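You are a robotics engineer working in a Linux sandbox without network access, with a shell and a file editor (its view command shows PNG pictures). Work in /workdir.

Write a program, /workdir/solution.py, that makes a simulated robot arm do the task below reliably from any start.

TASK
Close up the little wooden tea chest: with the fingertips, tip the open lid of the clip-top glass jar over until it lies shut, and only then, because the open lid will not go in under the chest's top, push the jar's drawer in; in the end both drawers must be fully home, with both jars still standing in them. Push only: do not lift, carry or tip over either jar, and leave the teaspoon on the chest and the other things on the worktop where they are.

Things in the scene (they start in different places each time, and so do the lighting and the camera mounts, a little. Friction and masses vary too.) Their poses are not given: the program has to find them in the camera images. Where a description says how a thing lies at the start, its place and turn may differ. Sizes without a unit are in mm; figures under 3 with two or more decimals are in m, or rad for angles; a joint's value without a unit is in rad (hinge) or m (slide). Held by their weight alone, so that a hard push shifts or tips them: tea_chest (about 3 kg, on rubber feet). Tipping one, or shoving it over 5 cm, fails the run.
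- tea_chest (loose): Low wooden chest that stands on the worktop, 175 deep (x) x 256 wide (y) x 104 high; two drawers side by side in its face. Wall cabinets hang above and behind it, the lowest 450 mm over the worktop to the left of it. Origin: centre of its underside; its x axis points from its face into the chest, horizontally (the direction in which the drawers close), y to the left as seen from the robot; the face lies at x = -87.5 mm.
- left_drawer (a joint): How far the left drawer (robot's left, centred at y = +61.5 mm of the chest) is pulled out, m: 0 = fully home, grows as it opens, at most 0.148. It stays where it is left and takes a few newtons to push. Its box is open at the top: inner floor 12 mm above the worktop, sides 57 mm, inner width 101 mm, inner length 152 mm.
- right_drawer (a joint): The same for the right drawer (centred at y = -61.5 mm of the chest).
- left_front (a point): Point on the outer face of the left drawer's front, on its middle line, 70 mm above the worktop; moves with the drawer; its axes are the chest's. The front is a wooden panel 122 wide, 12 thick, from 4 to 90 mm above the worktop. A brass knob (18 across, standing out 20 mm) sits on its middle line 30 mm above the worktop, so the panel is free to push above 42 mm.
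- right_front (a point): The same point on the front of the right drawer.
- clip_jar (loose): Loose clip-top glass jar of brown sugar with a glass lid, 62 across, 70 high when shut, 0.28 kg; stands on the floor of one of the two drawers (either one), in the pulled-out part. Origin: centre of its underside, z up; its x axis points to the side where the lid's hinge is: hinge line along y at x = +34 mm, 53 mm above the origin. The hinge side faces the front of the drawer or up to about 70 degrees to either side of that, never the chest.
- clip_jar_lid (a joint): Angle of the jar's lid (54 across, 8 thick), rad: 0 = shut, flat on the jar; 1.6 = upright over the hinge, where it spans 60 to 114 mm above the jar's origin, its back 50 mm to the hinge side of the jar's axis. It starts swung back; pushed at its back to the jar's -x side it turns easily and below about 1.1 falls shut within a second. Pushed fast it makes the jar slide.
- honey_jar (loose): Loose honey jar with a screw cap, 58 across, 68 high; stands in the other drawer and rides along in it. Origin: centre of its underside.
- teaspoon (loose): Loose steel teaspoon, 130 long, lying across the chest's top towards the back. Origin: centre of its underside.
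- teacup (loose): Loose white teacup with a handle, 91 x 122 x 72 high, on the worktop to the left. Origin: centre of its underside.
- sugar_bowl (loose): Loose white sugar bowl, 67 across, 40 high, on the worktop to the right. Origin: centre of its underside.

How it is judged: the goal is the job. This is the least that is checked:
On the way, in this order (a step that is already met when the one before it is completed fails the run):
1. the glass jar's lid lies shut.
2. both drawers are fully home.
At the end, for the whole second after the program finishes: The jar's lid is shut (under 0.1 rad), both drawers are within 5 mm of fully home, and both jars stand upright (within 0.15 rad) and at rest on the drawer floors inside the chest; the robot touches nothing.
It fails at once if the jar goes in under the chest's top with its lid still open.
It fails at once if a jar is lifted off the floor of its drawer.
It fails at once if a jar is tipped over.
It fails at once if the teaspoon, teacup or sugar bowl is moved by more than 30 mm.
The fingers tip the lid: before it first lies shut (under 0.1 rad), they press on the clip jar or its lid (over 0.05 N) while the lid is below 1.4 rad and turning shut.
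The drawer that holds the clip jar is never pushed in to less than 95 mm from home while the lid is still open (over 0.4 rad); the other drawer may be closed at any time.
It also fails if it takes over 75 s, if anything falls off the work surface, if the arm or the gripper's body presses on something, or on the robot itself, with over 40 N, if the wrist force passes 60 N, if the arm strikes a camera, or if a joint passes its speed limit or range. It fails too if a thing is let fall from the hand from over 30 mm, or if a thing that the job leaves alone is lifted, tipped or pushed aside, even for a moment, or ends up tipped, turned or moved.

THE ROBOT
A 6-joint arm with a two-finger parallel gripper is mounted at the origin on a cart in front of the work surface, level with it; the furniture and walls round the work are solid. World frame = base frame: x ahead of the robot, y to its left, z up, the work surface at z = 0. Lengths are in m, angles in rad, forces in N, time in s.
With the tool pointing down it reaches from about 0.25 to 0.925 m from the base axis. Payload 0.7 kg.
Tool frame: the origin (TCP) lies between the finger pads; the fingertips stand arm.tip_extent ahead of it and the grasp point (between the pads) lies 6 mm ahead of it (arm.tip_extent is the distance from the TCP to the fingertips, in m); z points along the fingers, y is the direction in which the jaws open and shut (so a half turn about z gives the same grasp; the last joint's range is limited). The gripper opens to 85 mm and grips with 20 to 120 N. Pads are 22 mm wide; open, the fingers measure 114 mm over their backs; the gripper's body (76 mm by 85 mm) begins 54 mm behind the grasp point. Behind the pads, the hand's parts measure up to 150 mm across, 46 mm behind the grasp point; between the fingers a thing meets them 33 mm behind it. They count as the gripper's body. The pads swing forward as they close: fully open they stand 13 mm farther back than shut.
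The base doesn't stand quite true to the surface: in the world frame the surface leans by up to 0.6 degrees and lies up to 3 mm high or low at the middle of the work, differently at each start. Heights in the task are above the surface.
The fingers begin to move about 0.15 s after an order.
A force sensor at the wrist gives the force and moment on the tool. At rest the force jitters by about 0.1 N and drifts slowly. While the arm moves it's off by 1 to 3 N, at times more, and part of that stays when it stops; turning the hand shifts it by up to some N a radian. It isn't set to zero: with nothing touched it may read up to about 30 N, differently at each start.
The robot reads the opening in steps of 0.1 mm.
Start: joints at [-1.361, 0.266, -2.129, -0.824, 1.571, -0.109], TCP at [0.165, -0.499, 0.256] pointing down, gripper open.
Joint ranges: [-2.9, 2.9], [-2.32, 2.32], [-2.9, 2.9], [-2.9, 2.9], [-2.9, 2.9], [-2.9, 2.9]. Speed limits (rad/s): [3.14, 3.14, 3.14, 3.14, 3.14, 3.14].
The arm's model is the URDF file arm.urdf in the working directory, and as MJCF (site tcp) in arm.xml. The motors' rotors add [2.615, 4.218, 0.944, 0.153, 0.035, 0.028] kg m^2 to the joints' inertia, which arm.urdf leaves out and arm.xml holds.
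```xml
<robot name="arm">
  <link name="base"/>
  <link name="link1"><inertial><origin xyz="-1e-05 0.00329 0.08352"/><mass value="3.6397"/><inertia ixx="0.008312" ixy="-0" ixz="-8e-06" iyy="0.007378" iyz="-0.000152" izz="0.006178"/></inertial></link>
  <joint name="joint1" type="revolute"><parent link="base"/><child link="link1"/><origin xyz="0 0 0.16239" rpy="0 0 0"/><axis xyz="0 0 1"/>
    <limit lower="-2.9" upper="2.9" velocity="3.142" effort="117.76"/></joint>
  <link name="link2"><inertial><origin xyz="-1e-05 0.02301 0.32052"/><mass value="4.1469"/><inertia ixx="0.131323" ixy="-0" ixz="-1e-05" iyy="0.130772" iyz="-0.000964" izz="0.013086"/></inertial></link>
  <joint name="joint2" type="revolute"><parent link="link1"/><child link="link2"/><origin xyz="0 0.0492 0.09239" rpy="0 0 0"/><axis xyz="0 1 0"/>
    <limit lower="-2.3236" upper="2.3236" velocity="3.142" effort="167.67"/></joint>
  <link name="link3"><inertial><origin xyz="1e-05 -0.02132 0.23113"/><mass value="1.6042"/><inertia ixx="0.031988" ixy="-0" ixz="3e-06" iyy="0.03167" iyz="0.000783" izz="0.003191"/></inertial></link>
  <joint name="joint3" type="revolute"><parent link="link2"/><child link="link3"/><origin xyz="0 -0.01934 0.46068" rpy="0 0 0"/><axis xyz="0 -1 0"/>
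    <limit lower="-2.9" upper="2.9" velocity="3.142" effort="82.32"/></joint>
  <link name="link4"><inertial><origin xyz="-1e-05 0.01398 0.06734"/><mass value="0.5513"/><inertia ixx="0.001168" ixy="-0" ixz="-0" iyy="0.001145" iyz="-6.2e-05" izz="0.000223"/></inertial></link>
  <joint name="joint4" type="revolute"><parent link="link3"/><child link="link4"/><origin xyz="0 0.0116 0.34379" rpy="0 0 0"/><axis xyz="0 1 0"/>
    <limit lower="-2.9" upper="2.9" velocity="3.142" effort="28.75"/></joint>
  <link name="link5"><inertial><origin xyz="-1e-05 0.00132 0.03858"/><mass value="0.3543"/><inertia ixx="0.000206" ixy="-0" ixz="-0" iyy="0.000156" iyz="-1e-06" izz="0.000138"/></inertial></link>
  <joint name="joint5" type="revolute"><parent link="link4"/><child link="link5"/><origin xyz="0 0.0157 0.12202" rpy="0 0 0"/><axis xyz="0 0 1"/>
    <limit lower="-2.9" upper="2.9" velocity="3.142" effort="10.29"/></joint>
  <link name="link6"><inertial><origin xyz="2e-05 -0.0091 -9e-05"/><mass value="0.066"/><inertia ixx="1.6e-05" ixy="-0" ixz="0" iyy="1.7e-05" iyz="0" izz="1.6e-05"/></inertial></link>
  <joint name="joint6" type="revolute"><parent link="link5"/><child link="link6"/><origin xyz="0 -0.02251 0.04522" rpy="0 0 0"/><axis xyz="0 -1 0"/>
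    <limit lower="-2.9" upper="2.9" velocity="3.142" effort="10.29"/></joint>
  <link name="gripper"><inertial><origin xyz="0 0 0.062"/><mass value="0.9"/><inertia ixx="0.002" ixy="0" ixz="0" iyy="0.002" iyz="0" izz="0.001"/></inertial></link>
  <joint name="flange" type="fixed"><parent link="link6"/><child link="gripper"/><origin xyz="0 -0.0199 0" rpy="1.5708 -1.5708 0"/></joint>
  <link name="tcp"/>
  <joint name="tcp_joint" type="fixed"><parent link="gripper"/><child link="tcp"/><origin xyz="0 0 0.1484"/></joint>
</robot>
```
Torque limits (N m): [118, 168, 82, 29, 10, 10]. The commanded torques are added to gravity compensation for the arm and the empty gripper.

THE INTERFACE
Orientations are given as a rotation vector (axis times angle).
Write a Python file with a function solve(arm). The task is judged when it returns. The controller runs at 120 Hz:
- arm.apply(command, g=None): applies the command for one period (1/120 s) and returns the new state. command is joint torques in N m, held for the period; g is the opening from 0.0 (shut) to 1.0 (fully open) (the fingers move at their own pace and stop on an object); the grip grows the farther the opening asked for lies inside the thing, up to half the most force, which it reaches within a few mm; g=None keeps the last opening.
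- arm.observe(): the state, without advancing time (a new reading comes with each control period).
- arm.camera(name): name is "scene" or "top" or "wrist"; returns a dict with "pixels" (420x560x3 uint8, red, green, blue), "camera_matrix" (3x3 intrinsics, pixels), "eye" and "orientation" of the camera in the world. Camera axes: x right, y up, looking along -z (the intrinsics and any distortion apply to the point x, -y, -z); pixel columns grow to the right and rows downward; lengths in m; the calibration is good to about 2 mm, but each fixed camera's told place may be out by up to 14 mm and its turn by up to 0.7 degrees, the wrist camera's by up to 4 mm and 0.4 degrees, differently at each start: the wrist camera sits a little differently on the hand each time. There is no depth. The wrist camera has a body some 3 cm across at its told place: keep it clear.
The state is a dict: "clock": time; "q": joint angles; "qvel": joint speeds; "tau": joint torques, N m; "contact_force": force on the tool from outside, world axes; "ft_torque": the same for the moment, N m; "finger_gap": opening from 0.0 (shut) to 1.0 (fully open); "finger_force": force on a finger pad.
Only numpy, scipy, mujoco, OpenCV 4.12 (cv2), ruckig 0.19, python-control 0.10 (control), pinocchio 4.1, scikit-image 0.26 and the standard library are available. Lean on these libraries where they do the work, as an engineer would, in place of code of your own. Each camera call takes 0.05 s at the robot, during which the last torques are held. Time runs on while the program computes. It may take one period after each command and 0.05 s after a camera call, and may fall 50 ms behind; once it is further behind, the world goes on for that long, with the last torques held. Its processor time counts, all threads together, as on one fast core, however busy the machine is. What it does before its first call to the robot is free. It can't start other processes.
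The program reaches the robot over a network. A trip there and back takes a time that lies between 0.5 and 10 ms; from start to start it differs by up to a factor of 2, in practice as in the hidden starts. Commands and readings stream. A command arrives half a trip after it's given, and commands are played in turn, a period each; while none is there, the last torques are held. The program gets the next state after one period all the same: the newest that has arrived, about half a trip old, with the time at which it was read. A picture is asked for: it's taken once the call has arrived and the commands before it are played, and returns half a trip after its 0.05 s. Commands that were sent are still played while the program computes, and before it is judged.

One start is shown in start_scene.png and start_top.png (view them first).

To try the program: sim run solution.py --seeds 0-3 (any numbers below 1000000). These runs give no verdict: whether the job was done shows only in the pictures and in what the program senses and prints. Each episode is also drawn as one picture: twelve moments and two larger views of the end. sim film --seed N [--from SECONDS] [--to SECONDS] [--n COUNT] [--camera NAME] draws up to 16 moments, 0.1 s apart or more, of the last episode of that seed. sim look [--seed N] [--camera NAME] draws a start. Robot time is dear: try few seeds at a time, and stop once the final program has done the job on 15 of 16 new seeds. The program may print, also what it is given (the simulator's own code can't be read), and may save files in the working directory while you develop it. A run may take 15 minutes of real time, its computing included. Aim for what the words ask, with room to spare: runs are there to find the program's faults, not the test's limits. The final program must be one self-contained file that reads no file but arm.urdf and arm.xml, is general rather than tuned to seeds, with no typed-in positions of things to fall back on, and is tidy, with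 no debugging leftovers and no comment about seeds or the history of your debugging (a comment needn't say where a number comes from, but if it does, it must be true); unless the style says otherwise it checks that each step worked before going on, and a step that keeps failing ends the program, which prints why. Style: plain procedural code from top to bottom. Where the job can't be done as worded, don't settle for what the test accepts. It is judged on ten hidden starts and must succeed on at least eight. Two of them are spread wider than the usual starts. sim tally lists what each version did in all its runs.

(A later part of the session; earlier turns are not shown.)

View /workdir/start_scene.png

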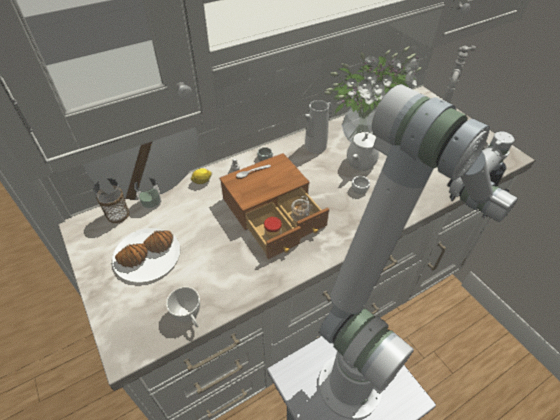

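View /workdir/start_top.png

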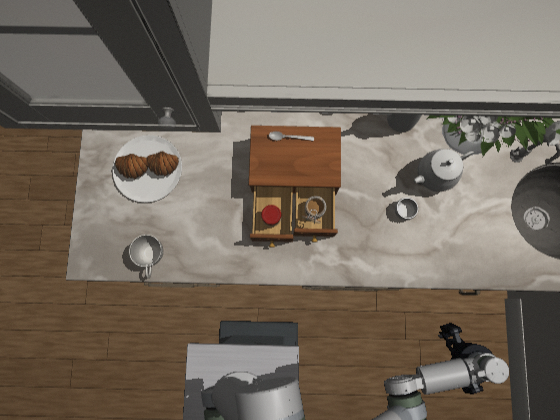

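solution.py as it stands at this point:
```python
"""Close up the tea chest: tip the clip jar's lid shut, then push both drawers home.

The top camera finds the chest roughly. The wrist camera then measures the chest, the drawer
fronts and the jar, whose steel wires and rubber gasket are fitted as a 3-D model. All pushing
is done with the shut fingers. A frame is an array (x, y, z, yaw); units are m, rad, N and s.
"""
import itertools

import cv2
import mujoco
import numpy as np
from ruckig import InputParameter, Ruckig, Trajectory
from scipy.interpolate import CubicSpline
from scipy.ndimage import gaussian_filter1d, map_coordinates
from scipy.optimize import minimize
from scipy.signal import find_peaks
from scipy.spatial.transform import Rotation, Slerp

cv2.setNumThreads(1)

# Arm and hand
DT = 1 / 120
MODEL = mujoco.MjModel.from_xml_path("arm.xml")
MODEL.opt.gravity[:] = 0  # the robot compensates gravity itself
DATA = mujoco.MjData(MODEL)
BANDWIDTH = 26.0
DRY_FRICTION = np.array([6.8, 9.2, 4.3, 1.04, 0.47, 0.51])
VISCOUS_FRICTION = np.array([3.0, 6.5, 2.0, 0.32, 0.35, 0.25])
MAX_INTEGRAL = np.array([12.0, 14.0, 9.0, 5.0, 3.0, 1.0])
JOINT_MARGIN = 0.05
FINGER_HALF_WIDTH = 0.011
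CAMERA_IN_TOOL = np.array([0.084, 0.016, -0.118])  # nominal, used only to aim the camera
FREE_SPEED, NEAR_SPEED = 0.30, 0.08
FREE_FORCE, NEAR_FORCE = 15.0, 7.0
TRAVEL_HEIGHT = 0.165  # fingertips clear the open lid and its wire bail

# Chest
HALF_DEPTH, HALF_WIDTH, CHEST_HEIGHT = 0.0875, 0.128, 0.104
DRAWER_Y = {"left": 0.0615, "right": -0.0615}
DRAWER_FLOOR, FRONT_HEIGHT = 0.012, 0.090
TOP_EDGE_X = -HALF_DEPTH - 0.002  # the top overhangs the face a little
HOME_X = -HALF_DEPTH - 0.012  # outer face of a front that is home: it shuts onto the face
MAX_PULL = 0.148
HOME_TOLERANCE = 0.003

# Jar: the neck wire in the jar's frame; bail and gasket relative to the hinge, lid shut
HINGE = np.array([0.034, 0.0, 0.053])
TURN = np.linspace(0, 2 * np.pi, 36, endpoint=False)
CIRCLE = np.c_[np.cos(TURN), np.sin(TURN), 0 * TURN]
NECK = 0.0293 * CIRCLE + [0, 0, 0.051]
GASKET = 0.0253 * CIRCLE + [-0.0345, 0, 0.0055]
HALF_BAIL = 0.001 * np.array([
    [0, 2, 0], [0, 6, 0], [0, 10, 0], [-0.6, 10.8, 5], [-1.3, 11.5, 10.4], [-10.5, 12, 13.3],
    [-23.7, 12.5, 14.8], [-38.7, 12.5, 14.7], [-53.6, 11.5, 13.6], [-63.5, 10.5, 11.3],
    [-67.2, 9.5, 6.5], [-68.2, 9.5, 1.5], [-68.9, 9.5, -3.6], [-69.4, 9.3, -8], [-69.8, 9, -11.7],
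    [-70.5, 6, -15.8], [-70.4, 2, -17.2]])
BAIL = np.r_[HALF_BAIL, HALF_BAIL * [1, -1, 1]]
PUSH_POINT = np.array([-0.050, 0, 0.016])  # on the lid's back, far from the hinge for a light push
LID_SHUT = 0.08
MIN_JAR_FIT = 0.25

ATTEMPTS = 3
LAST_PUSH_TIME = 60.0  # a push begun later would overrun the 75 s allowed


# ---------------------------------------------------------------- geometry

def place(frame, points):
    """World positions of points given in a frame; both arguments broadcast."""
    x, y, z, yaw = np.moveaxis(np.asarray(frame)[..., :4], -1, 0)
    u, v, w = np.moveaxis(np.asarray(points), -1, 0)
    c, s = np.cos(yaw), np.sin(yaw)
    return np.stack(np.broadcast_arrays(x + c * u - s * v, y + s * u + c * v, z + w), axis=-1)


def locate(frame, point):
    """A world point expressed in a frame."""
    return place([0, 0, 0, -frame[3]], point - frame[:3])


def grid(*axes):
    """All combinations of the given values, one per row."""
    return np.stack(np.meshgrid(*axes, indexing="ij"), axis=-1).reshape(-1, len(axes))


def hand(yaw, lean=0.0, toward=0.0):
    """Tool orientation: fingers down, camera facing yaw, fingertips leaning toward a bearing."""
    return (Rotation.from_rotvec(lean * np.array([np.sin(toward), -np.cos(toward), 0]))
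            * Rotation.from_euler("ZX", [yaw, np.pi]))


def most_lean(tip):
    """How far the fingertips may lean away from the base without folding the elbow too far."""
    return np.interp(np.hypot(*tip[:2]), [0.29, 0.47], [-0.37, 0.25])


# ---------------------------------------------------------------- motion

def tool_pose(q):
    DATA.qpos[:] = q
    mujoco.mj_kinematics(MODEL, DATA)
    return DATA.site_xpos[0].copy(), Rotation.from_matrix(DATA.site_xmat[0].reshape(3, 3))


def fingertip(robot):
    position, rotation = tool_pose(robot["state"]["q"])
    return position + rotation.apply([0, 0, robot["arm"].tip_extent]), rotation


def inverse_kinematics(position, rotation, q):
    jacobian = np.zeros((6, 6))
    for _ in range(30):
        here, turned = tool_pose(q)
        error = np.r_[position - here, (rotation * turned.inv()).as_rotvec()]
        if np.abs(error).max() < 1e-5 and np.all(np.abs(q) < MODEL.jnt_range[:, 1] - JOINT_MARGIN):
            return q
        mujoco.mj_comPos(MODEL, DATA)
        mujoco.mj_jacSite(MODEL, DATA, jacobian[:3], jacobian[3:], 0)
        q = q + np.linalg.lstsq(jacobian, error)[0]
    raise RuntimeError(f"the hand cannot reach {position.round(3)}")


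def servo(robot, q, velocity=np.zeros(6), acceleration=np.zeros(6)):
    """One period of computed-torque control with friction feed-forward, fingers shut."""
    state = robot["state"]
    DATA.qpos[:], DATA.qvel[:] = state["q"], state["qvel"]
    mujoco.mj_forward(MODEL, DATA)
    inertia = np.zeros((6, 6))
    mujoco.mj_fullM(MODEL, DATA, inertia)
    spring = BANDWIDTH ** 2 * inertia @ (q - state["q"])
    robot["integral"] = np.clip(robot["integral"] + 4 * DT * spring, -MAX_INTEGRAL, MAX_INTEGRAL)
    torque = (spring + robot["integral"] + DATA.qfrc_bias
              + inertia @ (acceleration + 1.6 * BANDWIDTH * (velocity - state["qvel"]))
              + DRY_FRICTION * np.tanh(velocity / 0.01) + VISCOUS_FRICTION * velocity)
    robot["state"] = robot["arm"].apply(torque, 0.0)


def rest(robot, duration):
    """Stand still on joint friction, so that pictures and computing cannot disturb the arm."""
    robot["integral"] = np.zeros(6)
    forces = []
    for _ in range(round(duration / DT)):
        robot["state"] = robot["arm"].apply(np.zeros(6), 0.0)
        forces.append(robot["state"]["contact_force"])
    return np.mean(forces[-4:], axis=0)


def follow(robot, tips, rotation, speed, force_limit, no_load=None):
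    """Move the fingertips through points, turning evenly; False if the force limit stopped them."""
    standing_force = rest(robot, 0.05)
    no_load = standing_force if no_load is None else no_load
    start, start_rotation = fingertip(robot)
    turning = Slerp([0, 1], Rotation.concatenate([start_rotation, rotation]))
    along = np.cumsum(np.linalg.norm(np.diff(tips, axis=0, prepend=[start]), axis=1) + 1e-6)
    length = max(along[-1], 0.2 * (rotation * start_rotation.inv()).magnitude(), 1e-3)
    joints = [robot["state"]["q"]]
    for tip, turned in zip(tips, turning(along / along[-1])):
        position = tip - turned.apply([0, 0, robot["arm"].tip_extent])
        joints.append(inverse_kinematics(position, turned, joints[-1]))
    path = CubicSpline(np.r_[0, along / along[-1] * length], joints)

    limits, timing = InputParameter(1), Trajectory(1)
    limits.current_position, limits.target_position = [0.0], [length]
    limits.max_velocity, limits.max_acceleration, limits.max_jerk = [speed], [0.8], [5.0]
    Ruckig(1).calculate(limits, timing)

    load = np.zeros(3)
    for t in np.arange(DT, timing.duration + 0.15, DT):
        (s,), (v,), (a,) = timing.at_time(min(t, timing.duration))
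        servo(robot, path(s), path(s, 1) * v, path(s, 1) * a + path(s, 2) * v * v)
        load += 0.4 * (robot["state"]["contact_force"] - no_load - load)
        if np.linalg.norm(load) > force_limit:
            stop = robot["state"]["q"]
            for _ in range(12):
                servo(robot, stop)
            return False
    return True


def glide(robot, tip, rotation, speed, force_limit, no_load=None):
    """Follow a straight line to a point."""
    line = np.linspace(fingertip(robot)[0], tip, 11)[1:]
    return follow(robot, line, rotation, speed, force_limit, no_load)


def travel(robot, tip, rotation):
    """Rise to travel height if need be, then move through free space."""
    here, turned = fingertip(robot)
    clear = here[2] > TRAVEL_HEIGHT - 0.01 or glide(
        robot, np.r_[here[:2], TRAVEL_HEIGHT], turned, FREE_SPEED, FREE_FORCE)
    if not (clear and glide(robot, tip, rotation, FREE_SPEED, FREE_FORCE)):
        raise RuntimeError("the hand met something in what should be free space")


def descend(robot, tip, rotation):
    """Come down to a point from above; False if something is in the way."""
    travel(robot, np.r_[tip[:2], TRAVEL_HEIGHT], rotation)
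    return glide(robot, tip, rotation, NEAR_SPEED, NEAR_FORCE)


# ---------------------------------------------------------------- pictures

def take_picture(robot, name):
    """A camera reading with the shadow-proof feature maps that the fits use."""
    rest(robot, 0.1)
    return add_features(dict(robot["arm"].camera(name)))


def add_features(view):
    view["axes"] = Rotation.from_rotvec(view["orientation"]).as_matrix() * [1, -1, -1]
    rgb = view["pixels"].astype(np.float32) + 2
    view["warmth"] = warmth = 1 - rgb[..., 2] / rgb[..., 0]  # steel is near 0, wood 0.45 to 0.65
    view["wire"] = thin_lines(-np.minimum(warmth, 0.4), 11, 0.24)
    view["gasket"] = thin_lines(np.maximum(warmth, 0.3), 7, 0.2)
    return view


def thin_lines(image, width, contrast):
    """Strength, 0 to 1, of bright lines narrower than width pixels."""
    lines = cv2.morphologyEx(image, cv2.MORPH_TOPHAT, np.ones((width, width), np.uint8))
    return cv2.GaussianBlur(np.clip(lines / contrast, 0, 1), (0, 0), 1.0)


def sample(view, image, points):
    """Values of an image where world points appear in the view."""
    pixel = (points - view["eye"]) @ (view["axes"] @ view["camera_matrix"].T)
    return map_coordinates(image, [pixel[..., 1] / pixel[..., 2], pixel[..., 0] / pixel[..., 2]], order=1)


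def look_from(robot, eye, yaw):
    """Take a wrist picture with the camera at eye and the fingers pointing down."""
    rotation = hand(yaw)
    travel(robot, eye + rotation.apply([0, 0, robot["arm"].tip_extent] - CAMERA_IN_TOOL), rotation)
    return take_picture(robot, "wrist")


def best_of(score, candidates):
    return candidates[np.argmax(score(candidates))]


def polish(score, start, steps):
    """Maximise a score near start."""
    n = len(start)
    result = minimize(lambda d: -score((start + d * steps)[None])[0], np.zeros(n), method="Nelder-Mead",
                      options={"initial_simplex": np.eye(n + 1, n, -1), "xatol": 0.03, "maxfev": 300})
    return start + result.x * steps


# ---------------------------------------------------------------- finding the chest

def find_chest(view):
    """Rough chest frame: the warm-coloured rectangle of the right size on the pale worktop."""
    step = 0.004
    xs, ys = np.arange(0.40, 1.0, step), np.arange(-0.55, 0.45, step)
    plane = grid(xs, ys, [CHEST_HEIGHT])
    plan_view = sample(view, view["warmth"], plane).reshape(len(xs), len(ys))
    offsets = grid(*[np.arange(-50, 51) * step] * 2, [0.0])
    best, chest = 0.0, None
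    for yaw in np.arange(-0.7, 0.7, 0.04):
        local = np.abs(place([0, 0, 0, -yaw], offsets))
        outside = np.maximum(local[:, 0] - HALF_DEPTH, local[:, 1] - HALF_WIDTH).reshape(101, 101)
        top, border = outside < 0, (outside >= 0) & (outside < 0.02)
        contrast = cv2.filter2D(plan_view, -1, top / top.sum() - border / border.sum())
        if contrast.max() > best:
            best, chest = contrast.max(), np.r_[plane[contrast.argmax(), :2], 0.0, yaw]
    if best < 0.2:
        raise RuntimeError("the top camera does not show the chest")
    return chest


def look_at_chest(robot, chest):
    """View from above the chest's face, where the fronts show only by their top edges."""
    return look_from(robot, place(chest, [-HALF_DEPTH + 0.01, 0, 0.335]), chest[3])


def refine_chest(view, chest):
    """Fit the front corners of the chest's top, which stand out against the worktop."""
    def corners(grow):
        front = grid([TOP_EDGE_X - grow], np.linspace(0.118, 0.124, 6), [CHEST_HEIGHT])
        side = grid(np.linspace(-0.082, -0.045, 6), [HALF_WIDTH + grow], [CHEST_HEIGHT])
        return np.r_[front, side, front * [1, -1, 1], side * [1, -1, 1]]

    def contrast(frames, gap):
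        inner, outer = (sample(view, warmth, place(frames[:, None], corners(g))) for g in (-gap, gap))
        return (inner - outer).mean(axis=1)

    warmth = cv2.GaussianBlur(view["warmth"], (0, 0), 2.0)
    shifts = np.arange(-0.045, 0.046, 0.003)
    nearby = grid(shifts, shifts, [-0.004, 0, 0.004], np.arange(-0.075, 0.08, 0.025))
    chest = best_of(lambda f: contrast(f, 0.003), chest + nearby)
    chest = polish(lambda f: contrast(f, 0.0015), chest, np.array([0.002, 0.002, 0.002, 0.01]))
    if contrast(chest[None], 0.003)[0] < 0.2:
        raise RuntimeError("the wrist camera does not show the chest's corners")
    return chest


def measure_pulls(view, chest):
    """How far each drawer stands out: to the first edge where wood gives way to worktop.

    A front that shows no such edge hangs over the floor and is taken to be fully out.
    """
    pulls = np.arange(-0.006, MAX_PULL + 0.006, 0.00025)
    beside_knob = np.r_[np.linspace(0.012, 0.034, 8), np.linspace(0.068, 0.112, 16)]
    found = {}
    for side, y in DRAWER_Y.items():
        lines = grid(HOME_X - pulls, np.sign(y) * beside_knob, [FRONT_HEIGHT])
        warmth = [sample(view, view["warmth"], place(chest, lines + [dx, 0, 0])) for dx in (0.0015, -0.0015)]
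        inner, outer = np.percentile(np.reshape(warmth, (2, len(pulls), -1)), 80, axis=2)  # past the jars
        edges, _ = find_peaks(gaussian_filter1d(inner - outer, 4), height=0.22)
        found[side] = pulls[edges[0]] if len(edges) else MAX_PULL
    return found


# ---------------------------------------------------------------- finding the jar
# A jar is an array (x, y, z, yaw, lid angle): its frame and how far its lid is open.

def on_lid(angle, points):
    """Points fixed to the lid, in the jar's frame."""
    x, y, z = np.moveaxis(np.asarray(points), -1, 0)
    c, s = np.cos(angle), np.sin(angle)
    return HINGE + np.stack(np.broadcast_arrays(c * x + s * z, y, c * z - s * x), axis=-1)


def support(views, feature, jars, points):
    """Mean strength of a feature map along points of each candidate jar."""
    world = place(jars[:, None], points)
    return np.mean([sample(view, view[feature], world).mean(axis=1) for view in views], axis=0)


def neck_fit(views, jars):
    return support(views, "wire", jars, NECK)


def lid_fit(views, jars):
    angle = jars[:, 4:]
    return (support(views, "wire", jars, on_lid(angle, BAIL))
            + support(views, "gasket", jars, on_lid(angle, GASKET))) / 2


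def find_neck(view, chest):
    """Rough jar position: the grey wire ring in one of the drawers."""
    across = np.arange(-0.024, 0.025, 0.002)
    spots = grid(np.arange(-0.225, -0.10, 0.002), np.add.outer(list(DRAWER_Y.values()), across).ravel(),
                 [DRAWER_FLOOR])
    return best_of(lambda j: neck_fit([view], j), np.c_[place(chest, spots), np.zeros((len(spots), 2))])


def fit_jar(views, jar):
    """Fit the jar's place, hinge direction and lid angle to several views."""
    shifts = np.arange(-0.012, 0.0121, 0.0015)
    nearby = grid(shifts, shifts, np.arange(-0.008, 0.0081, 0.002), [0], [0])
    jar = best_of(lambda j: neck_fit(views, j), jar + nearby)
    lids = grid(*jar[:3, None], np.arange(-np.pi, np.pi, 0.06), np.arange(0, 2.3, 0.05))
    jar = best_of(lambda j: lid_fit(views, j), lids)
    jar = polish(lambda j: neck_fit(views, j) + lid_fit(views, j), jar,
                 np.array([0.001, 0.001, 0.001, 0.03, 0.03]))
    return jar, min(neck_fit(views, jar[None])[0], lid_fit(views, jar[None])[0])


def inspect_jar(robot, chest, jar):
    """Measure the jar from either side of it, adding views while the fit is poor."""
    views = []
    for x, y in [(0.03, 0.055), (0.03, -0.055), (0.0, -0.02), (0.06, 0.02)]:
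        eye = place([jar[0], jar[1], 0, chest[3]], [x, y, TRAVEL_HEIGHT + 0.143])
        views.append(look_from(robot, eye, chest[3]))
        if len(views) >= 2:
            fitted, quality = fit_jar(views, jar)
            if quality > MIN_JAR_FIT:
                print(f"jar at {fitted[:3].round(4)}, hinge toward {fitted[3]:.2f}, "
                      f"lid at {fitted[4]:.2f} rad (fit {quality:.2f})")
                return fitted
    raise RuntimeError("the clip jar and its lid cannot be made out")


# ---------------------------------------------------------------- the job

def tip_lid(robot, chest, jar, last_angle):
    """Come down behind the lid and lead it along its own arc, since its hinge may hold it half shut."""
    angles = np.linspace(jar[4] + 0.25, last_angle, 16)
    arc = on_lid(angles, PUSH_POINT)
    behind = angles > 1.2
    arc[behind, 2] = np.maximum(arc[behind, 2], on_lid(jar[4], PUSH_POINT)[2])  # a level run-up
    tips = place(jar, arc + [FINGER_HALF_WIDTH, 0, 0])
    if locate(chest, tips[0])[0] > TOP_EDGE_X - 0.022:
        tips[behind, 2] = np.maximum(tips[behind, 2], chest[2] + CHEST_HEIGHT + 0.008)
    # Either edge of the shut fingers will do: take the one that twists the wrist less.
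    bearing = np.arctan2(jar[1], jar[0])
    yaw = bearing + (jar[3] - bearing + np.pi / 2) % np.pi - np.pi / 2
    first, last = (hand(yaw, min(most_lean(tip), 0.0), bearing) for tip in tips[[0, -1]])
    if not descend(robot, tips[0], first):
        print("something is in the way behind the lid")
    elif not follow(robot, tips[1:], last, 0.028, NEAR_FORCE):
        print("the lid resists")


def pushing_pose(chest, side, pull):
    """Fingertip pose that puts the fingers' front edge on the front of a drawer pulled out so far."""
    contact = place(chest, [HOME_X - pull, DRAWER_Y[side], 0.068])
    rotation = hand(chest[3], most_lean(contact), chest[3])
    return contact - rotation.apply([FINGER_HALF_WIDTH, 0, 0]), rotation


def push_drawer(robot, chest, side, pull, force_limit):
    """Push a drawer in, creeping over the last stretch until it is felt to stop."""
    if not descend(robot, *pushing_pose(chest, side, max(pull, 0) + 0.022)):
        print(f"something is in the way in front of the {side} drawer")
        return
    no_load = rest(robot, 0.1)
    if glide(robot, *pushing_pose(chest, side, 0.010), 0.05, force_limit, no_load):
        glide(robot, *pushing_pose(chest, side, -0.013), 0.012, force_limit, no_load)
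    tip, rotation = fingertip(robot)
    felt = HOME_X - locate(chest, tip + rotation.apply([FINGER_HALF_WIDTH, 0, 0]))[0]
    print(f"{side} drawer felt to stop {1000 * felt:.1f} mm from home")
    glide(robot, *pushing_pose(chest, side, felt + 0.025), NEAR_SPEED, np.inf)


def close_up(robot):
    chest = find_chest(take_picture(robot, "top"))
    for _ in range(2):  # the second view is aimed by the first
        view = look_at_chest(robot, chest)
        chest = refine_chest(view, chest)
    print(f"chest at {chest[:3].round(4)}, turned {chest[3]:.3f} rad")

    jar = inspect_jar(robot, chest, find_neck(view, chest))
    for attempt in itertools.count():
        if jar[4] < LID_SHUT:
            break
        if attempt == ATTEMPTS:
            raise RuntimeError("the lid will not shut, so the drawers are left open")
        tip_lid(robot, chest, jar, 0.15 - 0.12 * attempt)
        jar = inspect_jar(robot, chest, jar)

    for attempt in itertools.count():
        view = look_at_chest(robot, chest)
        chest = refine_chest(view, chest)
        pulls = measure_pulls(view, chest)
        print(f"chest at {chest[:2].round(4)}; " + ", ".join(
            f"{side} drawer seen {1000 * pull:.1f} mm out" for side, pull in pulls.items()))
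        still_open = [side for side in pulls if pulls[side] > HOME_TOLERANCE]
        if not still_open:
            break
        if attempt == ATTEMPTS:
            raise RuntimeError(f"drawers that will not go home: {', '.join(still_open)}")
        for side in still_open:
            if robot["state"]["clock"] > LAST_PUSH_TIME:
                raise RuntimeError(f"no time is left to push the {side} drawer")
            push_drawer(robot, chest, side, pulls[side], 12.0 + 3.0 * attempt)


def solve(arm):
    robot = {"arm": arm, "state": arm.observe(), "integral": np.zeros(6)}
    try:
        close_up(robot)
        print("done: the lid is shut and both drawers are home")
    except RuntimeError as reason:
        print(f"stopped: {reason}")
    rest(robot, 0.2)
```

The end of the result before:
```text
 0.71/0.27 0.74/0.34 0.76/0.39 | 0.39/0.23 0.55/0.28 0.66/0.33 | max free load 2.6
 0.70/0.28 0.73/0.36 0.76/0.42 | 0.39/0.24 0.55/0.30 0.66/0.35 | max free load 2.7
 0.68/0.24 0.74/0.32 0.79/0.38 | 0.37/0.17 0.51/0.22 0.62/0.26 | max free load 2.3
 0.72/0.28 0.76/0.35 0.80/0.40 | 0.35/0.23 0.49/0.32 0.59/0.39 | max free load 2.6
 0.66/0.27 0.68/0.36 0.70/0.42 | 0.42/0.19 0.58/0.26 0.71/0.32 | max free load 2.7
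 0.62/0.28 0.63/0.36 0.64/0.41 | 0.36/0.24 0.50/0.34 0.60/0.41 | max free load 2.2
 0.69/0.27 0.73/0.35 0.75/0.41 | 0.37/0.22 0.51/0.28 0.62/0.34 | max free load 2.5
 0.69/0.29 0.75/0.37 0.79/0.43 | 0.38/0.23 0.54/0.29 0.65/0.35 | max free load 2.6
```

```bash
cd /workdir; python - <<'E'
s=open('solution.py').read()
def rep(a,b,n=1):
    global s
    assert s.count(a)==n,(a,s.count(a))
    s=s.replace(a,b)
def between(a,b,new):
    global s
    i=s.index(a);j=s.index(b,i);s=s[:i]+new+s[j:]
rep('''    return add_features(dict(robot["arm"].camera(name)))


def add_features(view):
''','''    view = dict(robot["arm"].camera(name))
''')
rep("LID_SHUT = 0.08","LID_SHUT = 0.06")
rep('''def grid(*axes):''','''def in_mm(point):
    return "(" + ", ".join(f"{1000 * value:.1f}" for value in point[:3]) + ") mm"


def grid(*axes):''')
rep("{position.round(3)}","{in_mm(position)}")
rep("{fitted[:3].round(4)}","{in_mm(fitted)}")
rep("{chest[:3].round(4)}","{in_mm(chest)}")
rep("{chest[:2].round(4)}","{in_mm(chest)}")
between("def close_up(robot):","def solve(arm)",'''def shut_lid(robot, chest, jar):
    """Tip the lid, a little further on each try, until it is seen to lie shut."""
    for attempt in itertools.count():
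        jar = inspect_jar(robot, chest, jar)
        if jar[4] < LID_SHUT:
            return
        if attempt == ATTEMPTS:
            raise RuntimeError("the lid will not shut, so the drawers are left open")
        tip_lid(robot, chest, jar, 0.15 - 0.12 * attempt)


def shut_drawers(robot, chest):
    """Push the drawers, a little harder on each try, until both are seen to be home."""
    for attempt in itertools.count():
        view = look_at_chest(robot, chest)
        chest = refine_chest(view, chest)
        pulls = measure_pulls(view, chest)
        print(f"chest at {in_mm(chest)}; " + ", ".join(
            f"{side} drawer seen {1000 * pull:.1f} mm out" for side, pull in pulls.items()))
        still_open = [side for side in pulls if pulls[side] > HOME_TOLERANCE]
        if not still_open:
            return
        if attempt == ATTEMPTS:
            raise RuntimeError(f"drawers that will not go home: {', '.join(still_open)}")
        for side in still_open:
            if robot["state"]["clock"] > LAST_PUSH_TIME:
                raise RuntimeError(f"no time is left to push the {side} drawer")
            push_drawer(robot, chest, side, pulls[side], 12.0 + 3.0 * attempt)


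''')
rep('''        close_up(robot)
''','''        chest = find_chest(take_picture(robot, "top"))
        for _ in range(2):  # the second view is aimed by the first
            view = look_at_chest(robot, chest)
            chest = refine_chest(view, chest)
        print(f"chest at {in_mm(chest)}, turned {chest[3]:.3f} rad")
        shut_lid(robot, chest, find_neck(view, chest))
        shut_drawers(robot, chest)
''')
open('solution.py','w').write(s)
E
cat solution.py; sim run solution.py --seeds 5000-5003
```

```text
"""Close up the tea chest: tip the clip jar's lid shut, then push both drawers home.

The top camera finds the chest roughly. The wrist camera then measures the chest, the drawer
fronts and the jar, whose steel wires and rubber gasket are fitted as a 3-D model. All pushing
is done with the shut fingers. A frame is an array (x, y, z, yaw); units are m, rad, N and s.
"""
import itertools

import cv2
import mujoco
import numpy as np
from ruckig import InputParameter, Ruckig, Trajectory
from scipy.interpolate import CubicSpline
from scipy.ndimage import gaussian_filter1d, map_coordinates
from scipy.optimize import minimize
from scipy.signal import find_peaks
from scipy.spatial.transform import Rotation, Slerp

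cv2.setNumThreads(1)

# Arm and hand
DT = 1 / 120
MODEL = mujoco.MjModel.from_xml_path("arm.xml")
MODEL.opt.gravity[:] = 0  # the robot compensates gravity itself
DATA = mujoco.MjData(MODEL)
BANDWIDTH = 26.0
DRY_FRICTION = np.array([6.8, 9.2, 4.3, 1.04, 0.47, 0.51])
VISCOUS_FRICTION = np.array([3.0, 6.5, 2.0, 0.32, 0.35, 0.25])
MAX_INTEGRAL = np.array([12.0, 14.0, 9.0, 5.0, 3.0, 1.0])
JOINT_MARGIN = 0.05
FINGER_HALF_WIDTH = 0.011
CAMERA_IN_TOOL = np.array([0.084, 0.016, -0.118])  # nominal, used only to aim the camera
FREE_SPEED, NEAR_SPEED = 0.30, 0.08
FREE_FORCE, NEAR_FORCE = 15.0, 7.0
TRAVEL_HEIGHT = 0.165  # fingertips clear the open lid and its wire bail

# Chest
HALF_DEPTH, HALF_WIDTH, CHEST_HEIGHT = 0.0875, 0.128, 0.104
DRAWER_Y = {"left": 0.0615, "right": -0.0615}
DRAWER_FLOOR, FRONT_HEIGHT = 0.012, 0.090
TOP_EDGE_X = -HALF_DEPTH - 0.002  # the top overhangs the face a little
HOME_X = -HALF_DEPTH - 0.012  # outer face of a front that is home: it shuts onto the face
MAX_PULL = 0.148
HOME_TOLERANCE = 0.003

# Jar: the neck wire in the jar's frame; bail and gasket relative to the hinge, lid shut
HINGE = np.array([0.034, 0.0, 0.053])
TURN = np.linspace(0, 2 * np.pi, 36, endpoint=False)
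CIRCLE = np.c_[np.cos(TURN), np.sin(TURN), 0 * TURN]
NECK = 0.0293 * CIRCLE + [0, 0, 0.051]
GASKET = 0.0253 * CIRCLE + [-0.0345, 0, 0.0055]
HALF_BAIL = 0.001 * np.array([
    [0, 2, 0], [0, 6, 0], [0, 10, 0], [-0.6, 10.8, 5], [-1.3, 11.5, 10.4], [-10.5, 12, 13.3],
    [-23.7, 12.5, 14.8], [-38.7, 12.5, 14.7], [-53.6, 11.5, 13.6], [-63.5, 10.5, 11.3],
    [-67.2, 9.5, 6.5], [-68.2, 9.5, 1.5], [-68.9, 9.5, -3.6], [-69.4, 9.3, -8], [-69.8, 9, -11.7],
    [-70.5, 6, -15.8], [-70.4, 2, -17.2]])
BAIL = np.r_[HALF_BAIL, HALF_BAIL * [1, -1, 1]]
PUSH_POINT = np.array([-0.050, 0, 0.016])  # on the lid's back, far from the hinge for a light push
LID_SHUT = 0.06
MIN_JAR_FIT = 0.25

ATTEMPTS = 3
LAST_PUSH_TIME = 60.0  # a push begun later would overrun the 75 s allowed


# ---------------------------------------------------------------- geometry

def place(frame, points):
    """World positions of points given in a frame; both arguments broadcast."""
    x, y, z, yaw = np.moveaxis(np.asarray(frame)[..., :4], -1, 0)
    u, v, w = np.moveaxis(np.asarray(points), -1, 0)
    c, s = np.cos(yaw), np.sin(yaw)
    return np.stack(np.broadcast_arrays(x + c * u - s * v, y + s * u + c * v, z + w), axis=-1)


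def locate(frame, point):
    """A world point expressed in a frame."""
    return place([0, 0, 0, -frame[3]], point - frame[:3])


def in_mm(point):
    return "(" + ", ".join(f"{1000 * value:.1f}" for value in point[:3]) + ") mm"


def grid(*axes):
    """All combinations of the given values, one per row."""
    return np.stack(np.meshgrid(*axes, indexing="ij"), axis=-1).reshape(-1, len(axes))


def hand(yaw, lean=0.0, toward=0.0):
    """Tool orientation: fingers down, camera facing yaw, fingertips leaning toward a bearing."""
    return (Rotation.from_rotvec(lean * np.array([np.sin(toward), -np.cos(toward), 0]))
            * Rotation.from_euler("ZX", [yaw, np.pi]))


def most_lean(tip):
    """How far the fingertips may lean away from the base without folding the elbow too far."""
    return np.interp(np.hypot(*tip[:2]), [0.29, 0.47], [-0.37, 0.25])


# ---------------------------------------------------------------- motion

def tool_pose(q):
    DATA.qpos[:] = q
    mujoco.mj_kinematics(MODEL, DATA)
    return DATA.site_xpos[0].copy(), Rotation.from_matrix(DATA.site_xmat[0].reshape(3, 3))


def fingertip(robot):
    position, rotation = tool_pose(robot["state"]["q"])
    return position + rotation.apply([0, 0, robot["arm"].tip_extent]), rotation


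def inverse_kinematics(position, rotation, q):
    jacobian = np.zeros((6, 6))
    for _ in range(30):
        here, turned = tool_pose(q)
        error = np.r_[position - here, (rotation * turned.inv()).as_rotvec()]
        if np.abs(error).max() < 1e-5 and np.all(np.abs(q) < MODEL.jnt_range[:, 1] - JOINT_MARGIN):
            return q
        mujoco.mj_comPos(MODEL, DATA)
        mujoco.mj_jacSite(MODEL, DATA, jacobian[:3], jacobian[3:], 0)
        q = q + np.linalg.lstsq(jacobian, error)[0]
    raise RuntimeError(f"the hand cannot reach {in_mm(position)}")


def servo(robot, q, velocity=np.zeros(6), acceleration=np.zeros(6)):
    """One period of computed-torque control with friction feed-forward, fingers shut."""
    state = robot["state"]
    DATA.qpos[:], DATA.qvel[:] = state["q"], state["qvel"]
    mujoco.mj_forward(MODEL, DATA)
    inertia = np.zeros((6, 6))
    mujoco.mj_fullM(MODEL, DATA, inertia)
    spring = BANDWIDTH ** 2 * inertia @ (q - state["q"])
    robot["integral"] = np.clip(robot["integral"] + 4 * DT * spring, -MAX_INTEGRAL, MAX_INTEGRAL)
    torque = (spring + robot["integral"] + DATA.qfrc_bias
              + inertia @ (acceleration + 1.6 * BANDWIDTH * (velocity - state["qvel"]))
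              + DRY_FRICTION * np.tanh(velocity / 0.01) + VISCOUS_FRICTION * velocity)
    robot["state"] = robot["arm"].apply(torque, 0.0)


def rest(robot, duration):
    """Stand still on joint friction, so that pictures and computing cannot disturb the arm."""
    robot["integral"] = np.zeros(6)
    forces = []
    for _ in range(round(duration / DT)):
        robot["state"] = robot["arm"].apply(np.zeros(6), 0.0)
        forces.append(robot["state"]["contact_force"])
    return np.mean(forces[-4:], axis=0)


def follow(robot, tips, rotation, speed, force_limit, no_load=None):
    """Move the fingertips through points, turning evenly; False if the force limit stopped them."""
    standing_force = rest(robot, 0.05)
    no_load = standing_force if no_load is None else no_load
    start, start_rotation = fingertip(robot)
    turning = Slerp([0, 1], Rotation.concatenate([start_rotation, rotation]))
    along = np.cumsum(np.linalg.norm(np.diff(tips, axis=0, prepend=[start]), axis=1) + 1e-6)
    length = max(along[-1], 0.2 * (rotation * start_rotation.inv()).magnitude(), 1e-3)
    joints = [robot["state"]["q"]]
    for tip, turned in zip(tips, turning(along / along[-1])):
        position = tip - turned.apply([0, 0, robot["arm"].tip_extent])
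        joints.append(inverse_kinematics(position, turned, joints[-1]))
    path = CubicSpline(np.r_[0, along / along[-1] * length], joints)

    limits, timing = InputParameter(1), Trajectory(1)
    limits.current_position, limits.target_position = [0.0], [length]
    limits.max_velocity, limits.max_acceleration, limits.max_jerk = [speed], [0.8], [5.0]
    Ruckig(1).calculate(limits, timing)

    load = np.zeros(3)
    for t in np.arange(DT, timing.duration + 0.15, DT):
        (s,), (v,), (a,) = timing.at_time(min(t, timing.duration))
        servo(robot, path(s), path(s, 1) * v, path(s, 1) * a + path(s, 2) * v * v)
        load += 0.4 * (robot["state"]["contact_force"] - no_load - load)
        if np.linalg.norm(load) > force_limit:
            stop = robot["state"]["q"]
            for _ in range(12):
                servo(robot, stop)
            return False
    return True


def glide(robot, tip, rotation, speed, force_limit, no_load=None):
    """Follow a straight line to a point."""
    line = np.linspace(fingertip(robot)[0], tip, 11)[1:]
    return follow(robot, line, rotation, speed, force_limit, no_load)


def travel(robot, tip, rotation):
    """Rise to travel height if need be, then move through free space."""
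    here, turned = fingertip(robot)
    clear = here[2] > TRAVEL_HEIGHT - 0.01 or glide(
        robot, np.r_[here[:2], TRAVEL_HEIGHT], turned, FREE_SPEED, FREE_FORCE)
    if not (clear and glide(robot, tip, rotation, FREE_SPEED, FREE_FORCE)):
        raise RuntimeError("the hand met something in what should be free space")


def descend(robot, tip, rotation):
    """Come down to a point from above; False if something is in the way."""
    travel(robot, np.r_[tip[:2], TRAVEL_HEIGHT], rotation)
    return glide(robot, tip, rotation, NEAR_SPEED, NEAR_FORCE)


# ---------------------------------------------------------------- pictures

def take_picture(robot, name):
    """A camera reading with the shadow-proof feature maps that the fits use."""
    rest(robot, 0.1)
    view = dict(robot["arm"].camera(name))
    view["axes"] = Rotation.from_rotvec(view["orientation"]).as_matrix() * [1, -1, -1]
    rgb = view["pixels"].astype(np.float32) + 2
    view["warmth"] = warmth = 1 - rgb[..., 2] / rgb[..., 0]  # steel is near 0, wood 0.45 to 0.65
    view["wire"] = thin_lines(-np.minimum(warmth, 0.4), 11, 0.24)
    view["gasket"] = thin_lines(np.maximum(warmth, 0.3), 7, 0.2)
    return view


def thin_lines(image, width, contrast):
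    """Strength, 0 to 1, of bright lines narrower than width pixels."""
    lines = cv2.morphologyEx(image, cv2.MORPH_TOPHAT, np.ones((width, width), np.uint8))
    return cv2.GaussianBlur(np.clip(lines / contrast, 0, 1), (0, 0), 1.0)


def sample(view, image, points):
    """Values of an image where world points appear in the view."""
    pixel = (points - view["eye"]) @ (view["axes"] @ view["camera_matrix"].T)
    return map_coordinates(image, [pixel[..., 1] / pixel[..., 2], pixel[..., 0] / pixel[..., 2]], order=1)


def look_from(robot, eye, yaw):
    """Take a wrist picture with the camera at eye and the fingers pointing down."""
    rotation = hand(yaw)
    travel(robot, eye + rotation.apply([0, 0, robot["arm"].tip_extent] - CAMERA_IN_TOOL), rotation)
    return take_picture(robot, "wrist")


def best_of(score, candidates):
    return candidates[np.argmax(score(candidates))]


def polish(score, start, steps):
    """Maximise a score near start."""
    n = len(start)
    result = minimize(lambda d: -score((start + d * steps)[None])[0], np.zeros(n), method="Nelder-Mead",
                      options={"initial_simplex": np.eye(n + 1, n, -1), "xatol": 0.03, "maxfev": 300})
    return start + result.x * steps


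# ---------------------------------------------------------------- finding the chest

def find_chest(view):
    """Rough chest frame: the warm-coloured rectangle of the right size on the pale worktop."""
    step = 0.004
    xs, ys = np.arange(0.40, 1.0, step), np.arange(-0.55, 0.45, step)
    plane = grid(xs, ys, [CHEST_HEIGHT])
    plan_view = sample(view, view["warmth"], plane).reshape(len(xs), len(ys))
    offsets = grid(*[np.arange(-50, 51) * step] * 2, [0.0])
    best, chest = 0.0, None
    for yaw in np.arange(-0.7, 0.7, 0.04):
        local = np.abs(place([0, 0, 0, -yaw], offsets))
        outside = np.maximum(local[:, 0] - HALF_DEPTH, local[:, 1] - HALF_WIDTH).reshape(101, 101)
        top, border = outside < 0, (outside >= 0) & (outside < 0.02)
        contrast = cv2.filter2D(plan_view, -1, top / top.sum() - border / border.sum())
        if contrast.max() > best:
            best, chest = contrast.max(), np.r_[plane[contrast.argmax(), :2], 0.0, yaw]
    if best < 0.2:
        raise RuntimeError("the top camera does not show the chest")
    return chest


def look_at_chest(robot, chest):
    """View from above the chest's face, where the fronts show only by their top edges."""
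    return look_from(robot, place(chest, [-HALF_DEPTH + 0.01, 0, 0.335]), chest[3])


def refine_chest(view, chest):
    """Fit the front corners of the chest's top, which stand out against the worktop."""
    def corners(grow):
        front = grid([TOP_EDGE_X - grow], np.linspace(0.118, 0.124, 6), [CHEST_HEIGHT])
        side = grid(np.linspace(-0.082, -0.045, 6), [HALF_WIDTH + grow], [CHEST_HEIGHT])
        return np.r_[front, side, front * [1, -1, 1], side * [1, -1, 1]]

    def contrast(frames, gap):
        inner, outer = (sample(view, warmth, place(frames[:, None], corners(g))) for g in (-gap, gap))
        return (inner - outer).mean(axis=1)

    warmth = cv2.GaussianBlur(view["warmth"], (0, 0), 2.0)
    shifts = np.arange(-0.045, 0.046, 0.003)
    nearby = grid(shifts, shifts, [-0.004, 0, 0.004], np.arange(-0.075, 0.08, 0.025))
    chest = best_of(lambda f: contrast(f, 0.003), chest + nearby)
    chest = polish(lambda f: contrast(f, 0.0015), chest, np.array([0.002, 0.002, 0.002, 0.01]))
    if contrast(chest[None], 0.003)[0] < 0.2:
        raise RuntimeError("the wrist camera does not show the chest's corners")
    return chest


def measure_pulls(view, chest):
    """How far each drawer stands out: to the first edge where wood gives way to worktop.

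    A front that shows no such edge hangs over the floor and is taken to be fully out.
    """
    pulls = np.arange(-0.006, MAX_PULL + 0.006, 0.00025)
    beside_knob = np.r_[np.linspace(0.012, 0.034, 8), np.linspace(0.068, 0.112, 16)]
    found = {}
    for side, y in DRAWER_Y.items():
        lines = grid(HOME_X - pulls, np.sign(y) * beside_knob, [FRONT_HEIGHT])
        warmth = [sample(view, view["warmth"], place(chest, lines + [dx, 0, 0])) for dx in (0.0015, -0.0015)]
        inner, outer = np.percentile(np.reshape(warmth, (2, len(pulls), -1)), 80, axis=2)  # past the jars
        edges, _ = find_peaks(gaussian_filter1d(inner - outer, 4), height=0.22)
        found[side] = pulls[edges[0]] if len(edges) else MAX_PULL
    return found


# ---------------------------------------------------------------- finding the jar
# A jar is an array (x, y, z, yaw, lid angle): its frame and how far its lid is open.

def on_lid(angle, points):
    """Points fixed to the lid, in the jar's frame."""
    x, y, z = np.moveaxis(np.asarray(points), -1, 0)
    c, s = np.cos(angle), np.sin(angle)
    return HINGE + np.stack(np.broadcast_arrays(c * x + s * z, y, c * z - s * x), axis=-1)


def support(views, feature, jars, points):
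    """Mean strength of a feature map along points of each candidate jar."""
    world = place(jars[:, None], points)
    return np.mean([sample(view, view[feature], world).mean(axis=1) for view in views], axis=0)


def neck_fit(views, jars):
    return support(views, "wire", jars, NECK)


def lid_fit(views, jars):
    angle = jars[:, 4:]
    return (support(views, "wire", jars, on_lid(angle, BAIL))
            + support(views, "gasket", jars, on_lid(angle, GASKET))) / 2


def find_neck(view, chest):
    """Rough jar position: the grey wire ring in one of the drawers."""
    across = np.arange(-0.024, 0.025, 0.002)
    spots = grid(np.arange(-0.225, -0.10, 0.002), np.add.outer(list(DRAWER_Y.values()), across).ravel(),
                 [DRAWER_FLOOR])
    return best_of(lambda j: neck_fit([view], j), np.c_[place(chest, spots), np.zeros((len(spots), 2))])


def fit_jar(views, jar):
    """Fit the jar's place, hinge direction and lid angle to several views."""
    shifts = np.arange(-0.012, 0.0121, 0.0015)
    nearby = grid(shifts, shifts, np.arange(-0.008, 0.0081, 0.002), [0], [0])
    jar = best_of(lambda j: neck_fit(views, j), jar + nearby)
    lids = grid(*jar[:3, None], np.arange(-np.pi, np.pi, 0.06), np.arange(0, 2.3, 0.05))
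    jar = best_of(lambda j: lid_fit(views, j), lids)
    jar = polish(lambda j: neck_fit(views, j) + lid_fit(views, j), jar,
                 np.array([0.001, 0.001, 0.001, 0.03, 0.03]))
    return jar, min(neck_fit(views, jar[None])[0], lid_fit(views, jar[None])[0])


def inspect_jar(robot, chest, jar):
    """Measure the jar from either side of it, adding views while the fit is poor."""
    views = []
    for x, y in [(0.03, 0.055), (0.03, -0.055), (0.0, -0.02), (0.06, 0.02)]:
        eye = place([jar[0], jar[1], 0, chest[3]], [x, y, TRAVEL_HEIGHT + 0.143])
        views.append(look_from(robot, eye, chest[3]))
        if len(views) >= 2:
            fitted, quality = fit_jar(views, jar)
            if quality > MIN_JAR_FIT:
                print(f"jar at {in_mm(fitted)}, hinge toward {fitted[3]:.2f}, "
                      f"lid at {fitted[4]:.2f} rad (fit {quality:.2f})")
                return fitted
    raise RuntimeError("the clip jar and its lid cannot be made out")


# ---------------------------------------------------------------- the job

def tip_lid(robot, chest, jar, last_angle):
    """Come down behind the lid and lead it along its own arc, since its hinge may hold it half shut."""
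    angles = np.linspace(jar[4] + 0.25, last_angle, 16)
    arc = on_lid(angles, PUSH_POINT)
    behind = angles > 1.2
    arc[behind, 2] = np.maximum(arc[behind, 2], on_lid(jar[4], PUSH_POINT)[2])  # a level run-up
    tips = place(jar, arc + [FINGER_HALF_WIDTH, 0, 0])
    if locate(chest, tips[0])[0] > TOP_EDGE_X - 0.022:
        tips[behind, 2] = np.maximum(tips[behind, 2], chest[2] + CHEST_HEIGHT + 0.008)
    # Either edge of the shut fingers will do: take the one that twists the wrist less.
    bearing = np.arctan2(jar[1], jar[0])
    yaw = bearing + (jar[3] - bearing + np.pi / 2) % np.pi - np.pi / 2
    first, last = (hand(yaw, min(most_lean(tip), 0.0), bearing) for tip in tips[[0, -1]])
    if not descend(robot, tips[0], first):
        print("something is in the way behind the lid")
    elif not follow(robot, tips[1:], last, 0.028, NEAR_FORCE):
        print("the lid resists")


def pushing_pose(chest, side, pull):
    """Fingertip pose that puts the fingers' front edge on the front of a drawer pulled out so far."""
    contact = place(chest, [HOME_X - pull, DRAWER_Y[side], 0.068])
    rotation = hand(chest[3], most_lean(contact), chest[3])
    return contact - rotation.apply([FINGER_HALF_WIDTH, 0, 0]), rotation


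def push_drawer(robot, chest, side, pull, force_limit):
    """Push a drawer in, creeping over the last stretch until it is felt to stop."""
    if not descend(robot, *pushing_pose(chest, side, max(pull, 0) + 0.022)):
        print(f"something is in the way in front of the {side} drawer")
        return
    no_load = rest(robot, 0.1)
    if glide(robot, *pushing_pose(chest, side, 0.010), 0.05, force_limit, no_load):
        glide(robot, *pushing_pose(chest, side, -0.013), 0.012, force_limit, no_load)
    tip, rotation = fingertip(robot)
    felt = HOME_X - locate(chest, tip + rotation.apply([FINGER_HALF_WIDTH, 0, 0]))[0]
    print(f"{side} drawer felt to stop {1000 * felt:.1f} mm from home")
    glide(robot, *pushing_pose(chest, side, felt + 0.025), NEAR_SPEED, np.inf)


def shut_lid(robot, chest, jar):
    """Tip the lid, a little further on each try, until it is seen to lie shut."""
    for attempt in itertools.count():
        jar = inspect_jar(robot, chest, jar)
        if jar[4] < LID_SHUT:
            return
        if attempt == ATTEMPTS:
            raise RuntimeError("the lid will not shut, so the drawers are left open")
        tip_lid(robot, chest, jar, 0.15 - 0.12 * attempt)


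def shut_drawers(robot, chest):
    """Push the drawers, a little harder on each try, until both are seen to be home."""
    for attempt in itertools.count():
        view = look_at_chest(robot, chest)
        chest = refine_chest(view, chest)
        pulls = measure_pulls(view, chest)
        print(f"chest at {in_mm(chest)}; " + ", ".join(
            f"{side} drawer seen {1000 * pull:.1f} mm out" for side, pull in pulls.items()))
        still_open = [side for side in pulls if pulls[side] > HOME_TOLERANCE]
        if not still_open:
            return
        if attempt == ATTEMPTS:
            raise RuntimeError(f"drawers that will not go home: {', '.join(still_open)}")
        for side in still_open:
            if robot["state"]["clock"] > LAST_PUSH_TIME:
                raise RuntimeError(f"no time is left to push the {side} drawer")
            push_drawer(robot, chest, side, pulls[side], 12.0 + 3.0 * attempt)


def solve(arm):
    robot = {"arm": arm, "state": arm.observe(), "integral": np.zeros(6)}
    try:
        chest = find_chest(take_picture(robot, "top"))
        for _ in range(2):  # the second view is aimed by the first
            view = look_at_chest(robot, chest)
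            chest = refine_chest(view, chest)
        print(f"chest at {in_mm(chest)}, turned {chest[3]:.3f} rad")
        shut_lid(robot, chest, find_neck(view, chest))
        shut_drawers(robot, chest)
        print("done: the lid is shut and both drawers are home")
    except RuntimeError as reason:
        print(f"stopped: {reason}")
    rest(robot, 0.2)
seed 5000: ran (37.28 s, 0.1 s of it while the program computed)
  peaks (forces smoothed over 0.04 s; joint_speed as a share of its limit): {'wrist_N': 14.94, 'joint_speed': 0.42}
  printed:
    chest at (639.7, -279.7, -1.8) mm, turned -0.197 rad
    jar at (483.8, -314.9, 7.7) mm, hinge toward 3.02, lid at 1.68 rad (fit 0.59)
    jar at (483.9, -314.9, 9.3) mm, hinge toward 3.02, lid at -0.02 rad (fit 0.37)
    chest at (639.6, -279.7, -1.7) mm; left drawer seen 117.5 mm out, right drawer seen 124.0 mm out
    left drawer felt to stop -2.4 mm from home
    right drawer felt to stop -3.1 mm from home
    chest at (639.7, -279.6, -1.6) mm; left drawer seen 0.0 mm out, right drawer seen 0.0 mm out
    done: the lid is shut and both drawers are home
seed 5001: ran (37.93 s, 0.11 s of it while the program computed)
  peaks (forces smoothed over 0.04 s; joint_speed as a share of its limit): {'wrist_N': 14.44, 'joint_speed': 0.52}
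  printed:
    chest at (668.6, -165.6, -1.6) mm, turned 0.030 rad
    jar at (532.3, -110.2, 8.8) mm, hinge toward -2.31, lid at 1.62 rad (fit 0.69)
    jar at (532.1, -110.3, 11.0) mm, hinge toward -2.32, lid at -0.02 rad (fit 0.36)
    chest at (668.8, -165.5, -1.7) mm; left drawer seen 130.3 mm out, right drawer seen 126.0 mm out
    left drawer felt to stop -1.6 mm from home
    right drawer felt to stop -2.0 mm from home
    chest at (668.7, -165.6, -1.4) mm; left drawer seen 0.0 mm out, right drawer seen 0.0 mm out
    done: the lid is shut and both drawers are home
seed 5002: ran (38.43 s, 0.05 s of it while the program computed)
  peaks (forces smoothed over 0.04 s; joint_speed as a share of its limit): {'wrist_N': 14.65, 'joint_speed': 0.52}
  printed:
    chest at (680.7, -117.1, -0.4) mm, turned -0.133 rad
    jar at (552.2, -39.1, 10.2) mm, hinge toward -2.13, lid at 1.70 rad (fit 0.76)
    jar at (551.9, -39.1, 12.0) mm, hinge toward -2.13, lid at -0.02 rad (fit 0.38)
    chest at (680.7, -117.0, -0.5) mm; left drawer seen 120.8 mm out, right drawer seen 120.3 mm out
    left drawer felt to stop -0.8 mm from home
    right drawer felt to stop -0.7 mm from home
    chest at (680.6, -117.0, -0.5) mm; left drawer seen 0.0 mm out, right drawer seen 0.0 mm out
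    done: the lid is shut and both drawers are home
seed 5003: ran (37.27 s, 0.12 s of it while the program computed)
  peaks (forces smoothed over 0.04 s; joint_speed as a share of its limit): {'wrist_N': 14.62, 'joint_speed': 0.44}
  printed:
    chest at (651.7, -283.3, 0.7) mm, turned -0.088 rad
    jar at (522.1, -209.1, 10.9) mm, hinge toward -2.98, lid at 1.58 rad (fit 0.61)
    jar at (522.1, -209.2, 13.0) mm, hinge toward -2.98, lid at -0.03 rad (fit 0.34)
    chest at (651.7, -283.3, 0.8) mm; left drawer seen 123.0 mm out, right drawer seen 127.8 mm out
    left drawer felt to stop -3.5 mm from home
    right drawer felt to stop -3.8 mm from home
    chest at (651.8, -283.4, 0.7) mm; left drawer seen 0.3 mm out, right drawer seen 0.3 mm out
    done: the lid is shut and both drawers are home
seed 5000 drawn, picture: /workdir/pics/film_16_5000.png
seed 5001 drawn, picture: /workdir/pics/film_16_5001.png
seed 5002 drawn, picture: /workdir/pics/film_16_5002.png
seed 5003 drawn, picture: /workdir/pics/film_16_5003.png
4 run
```

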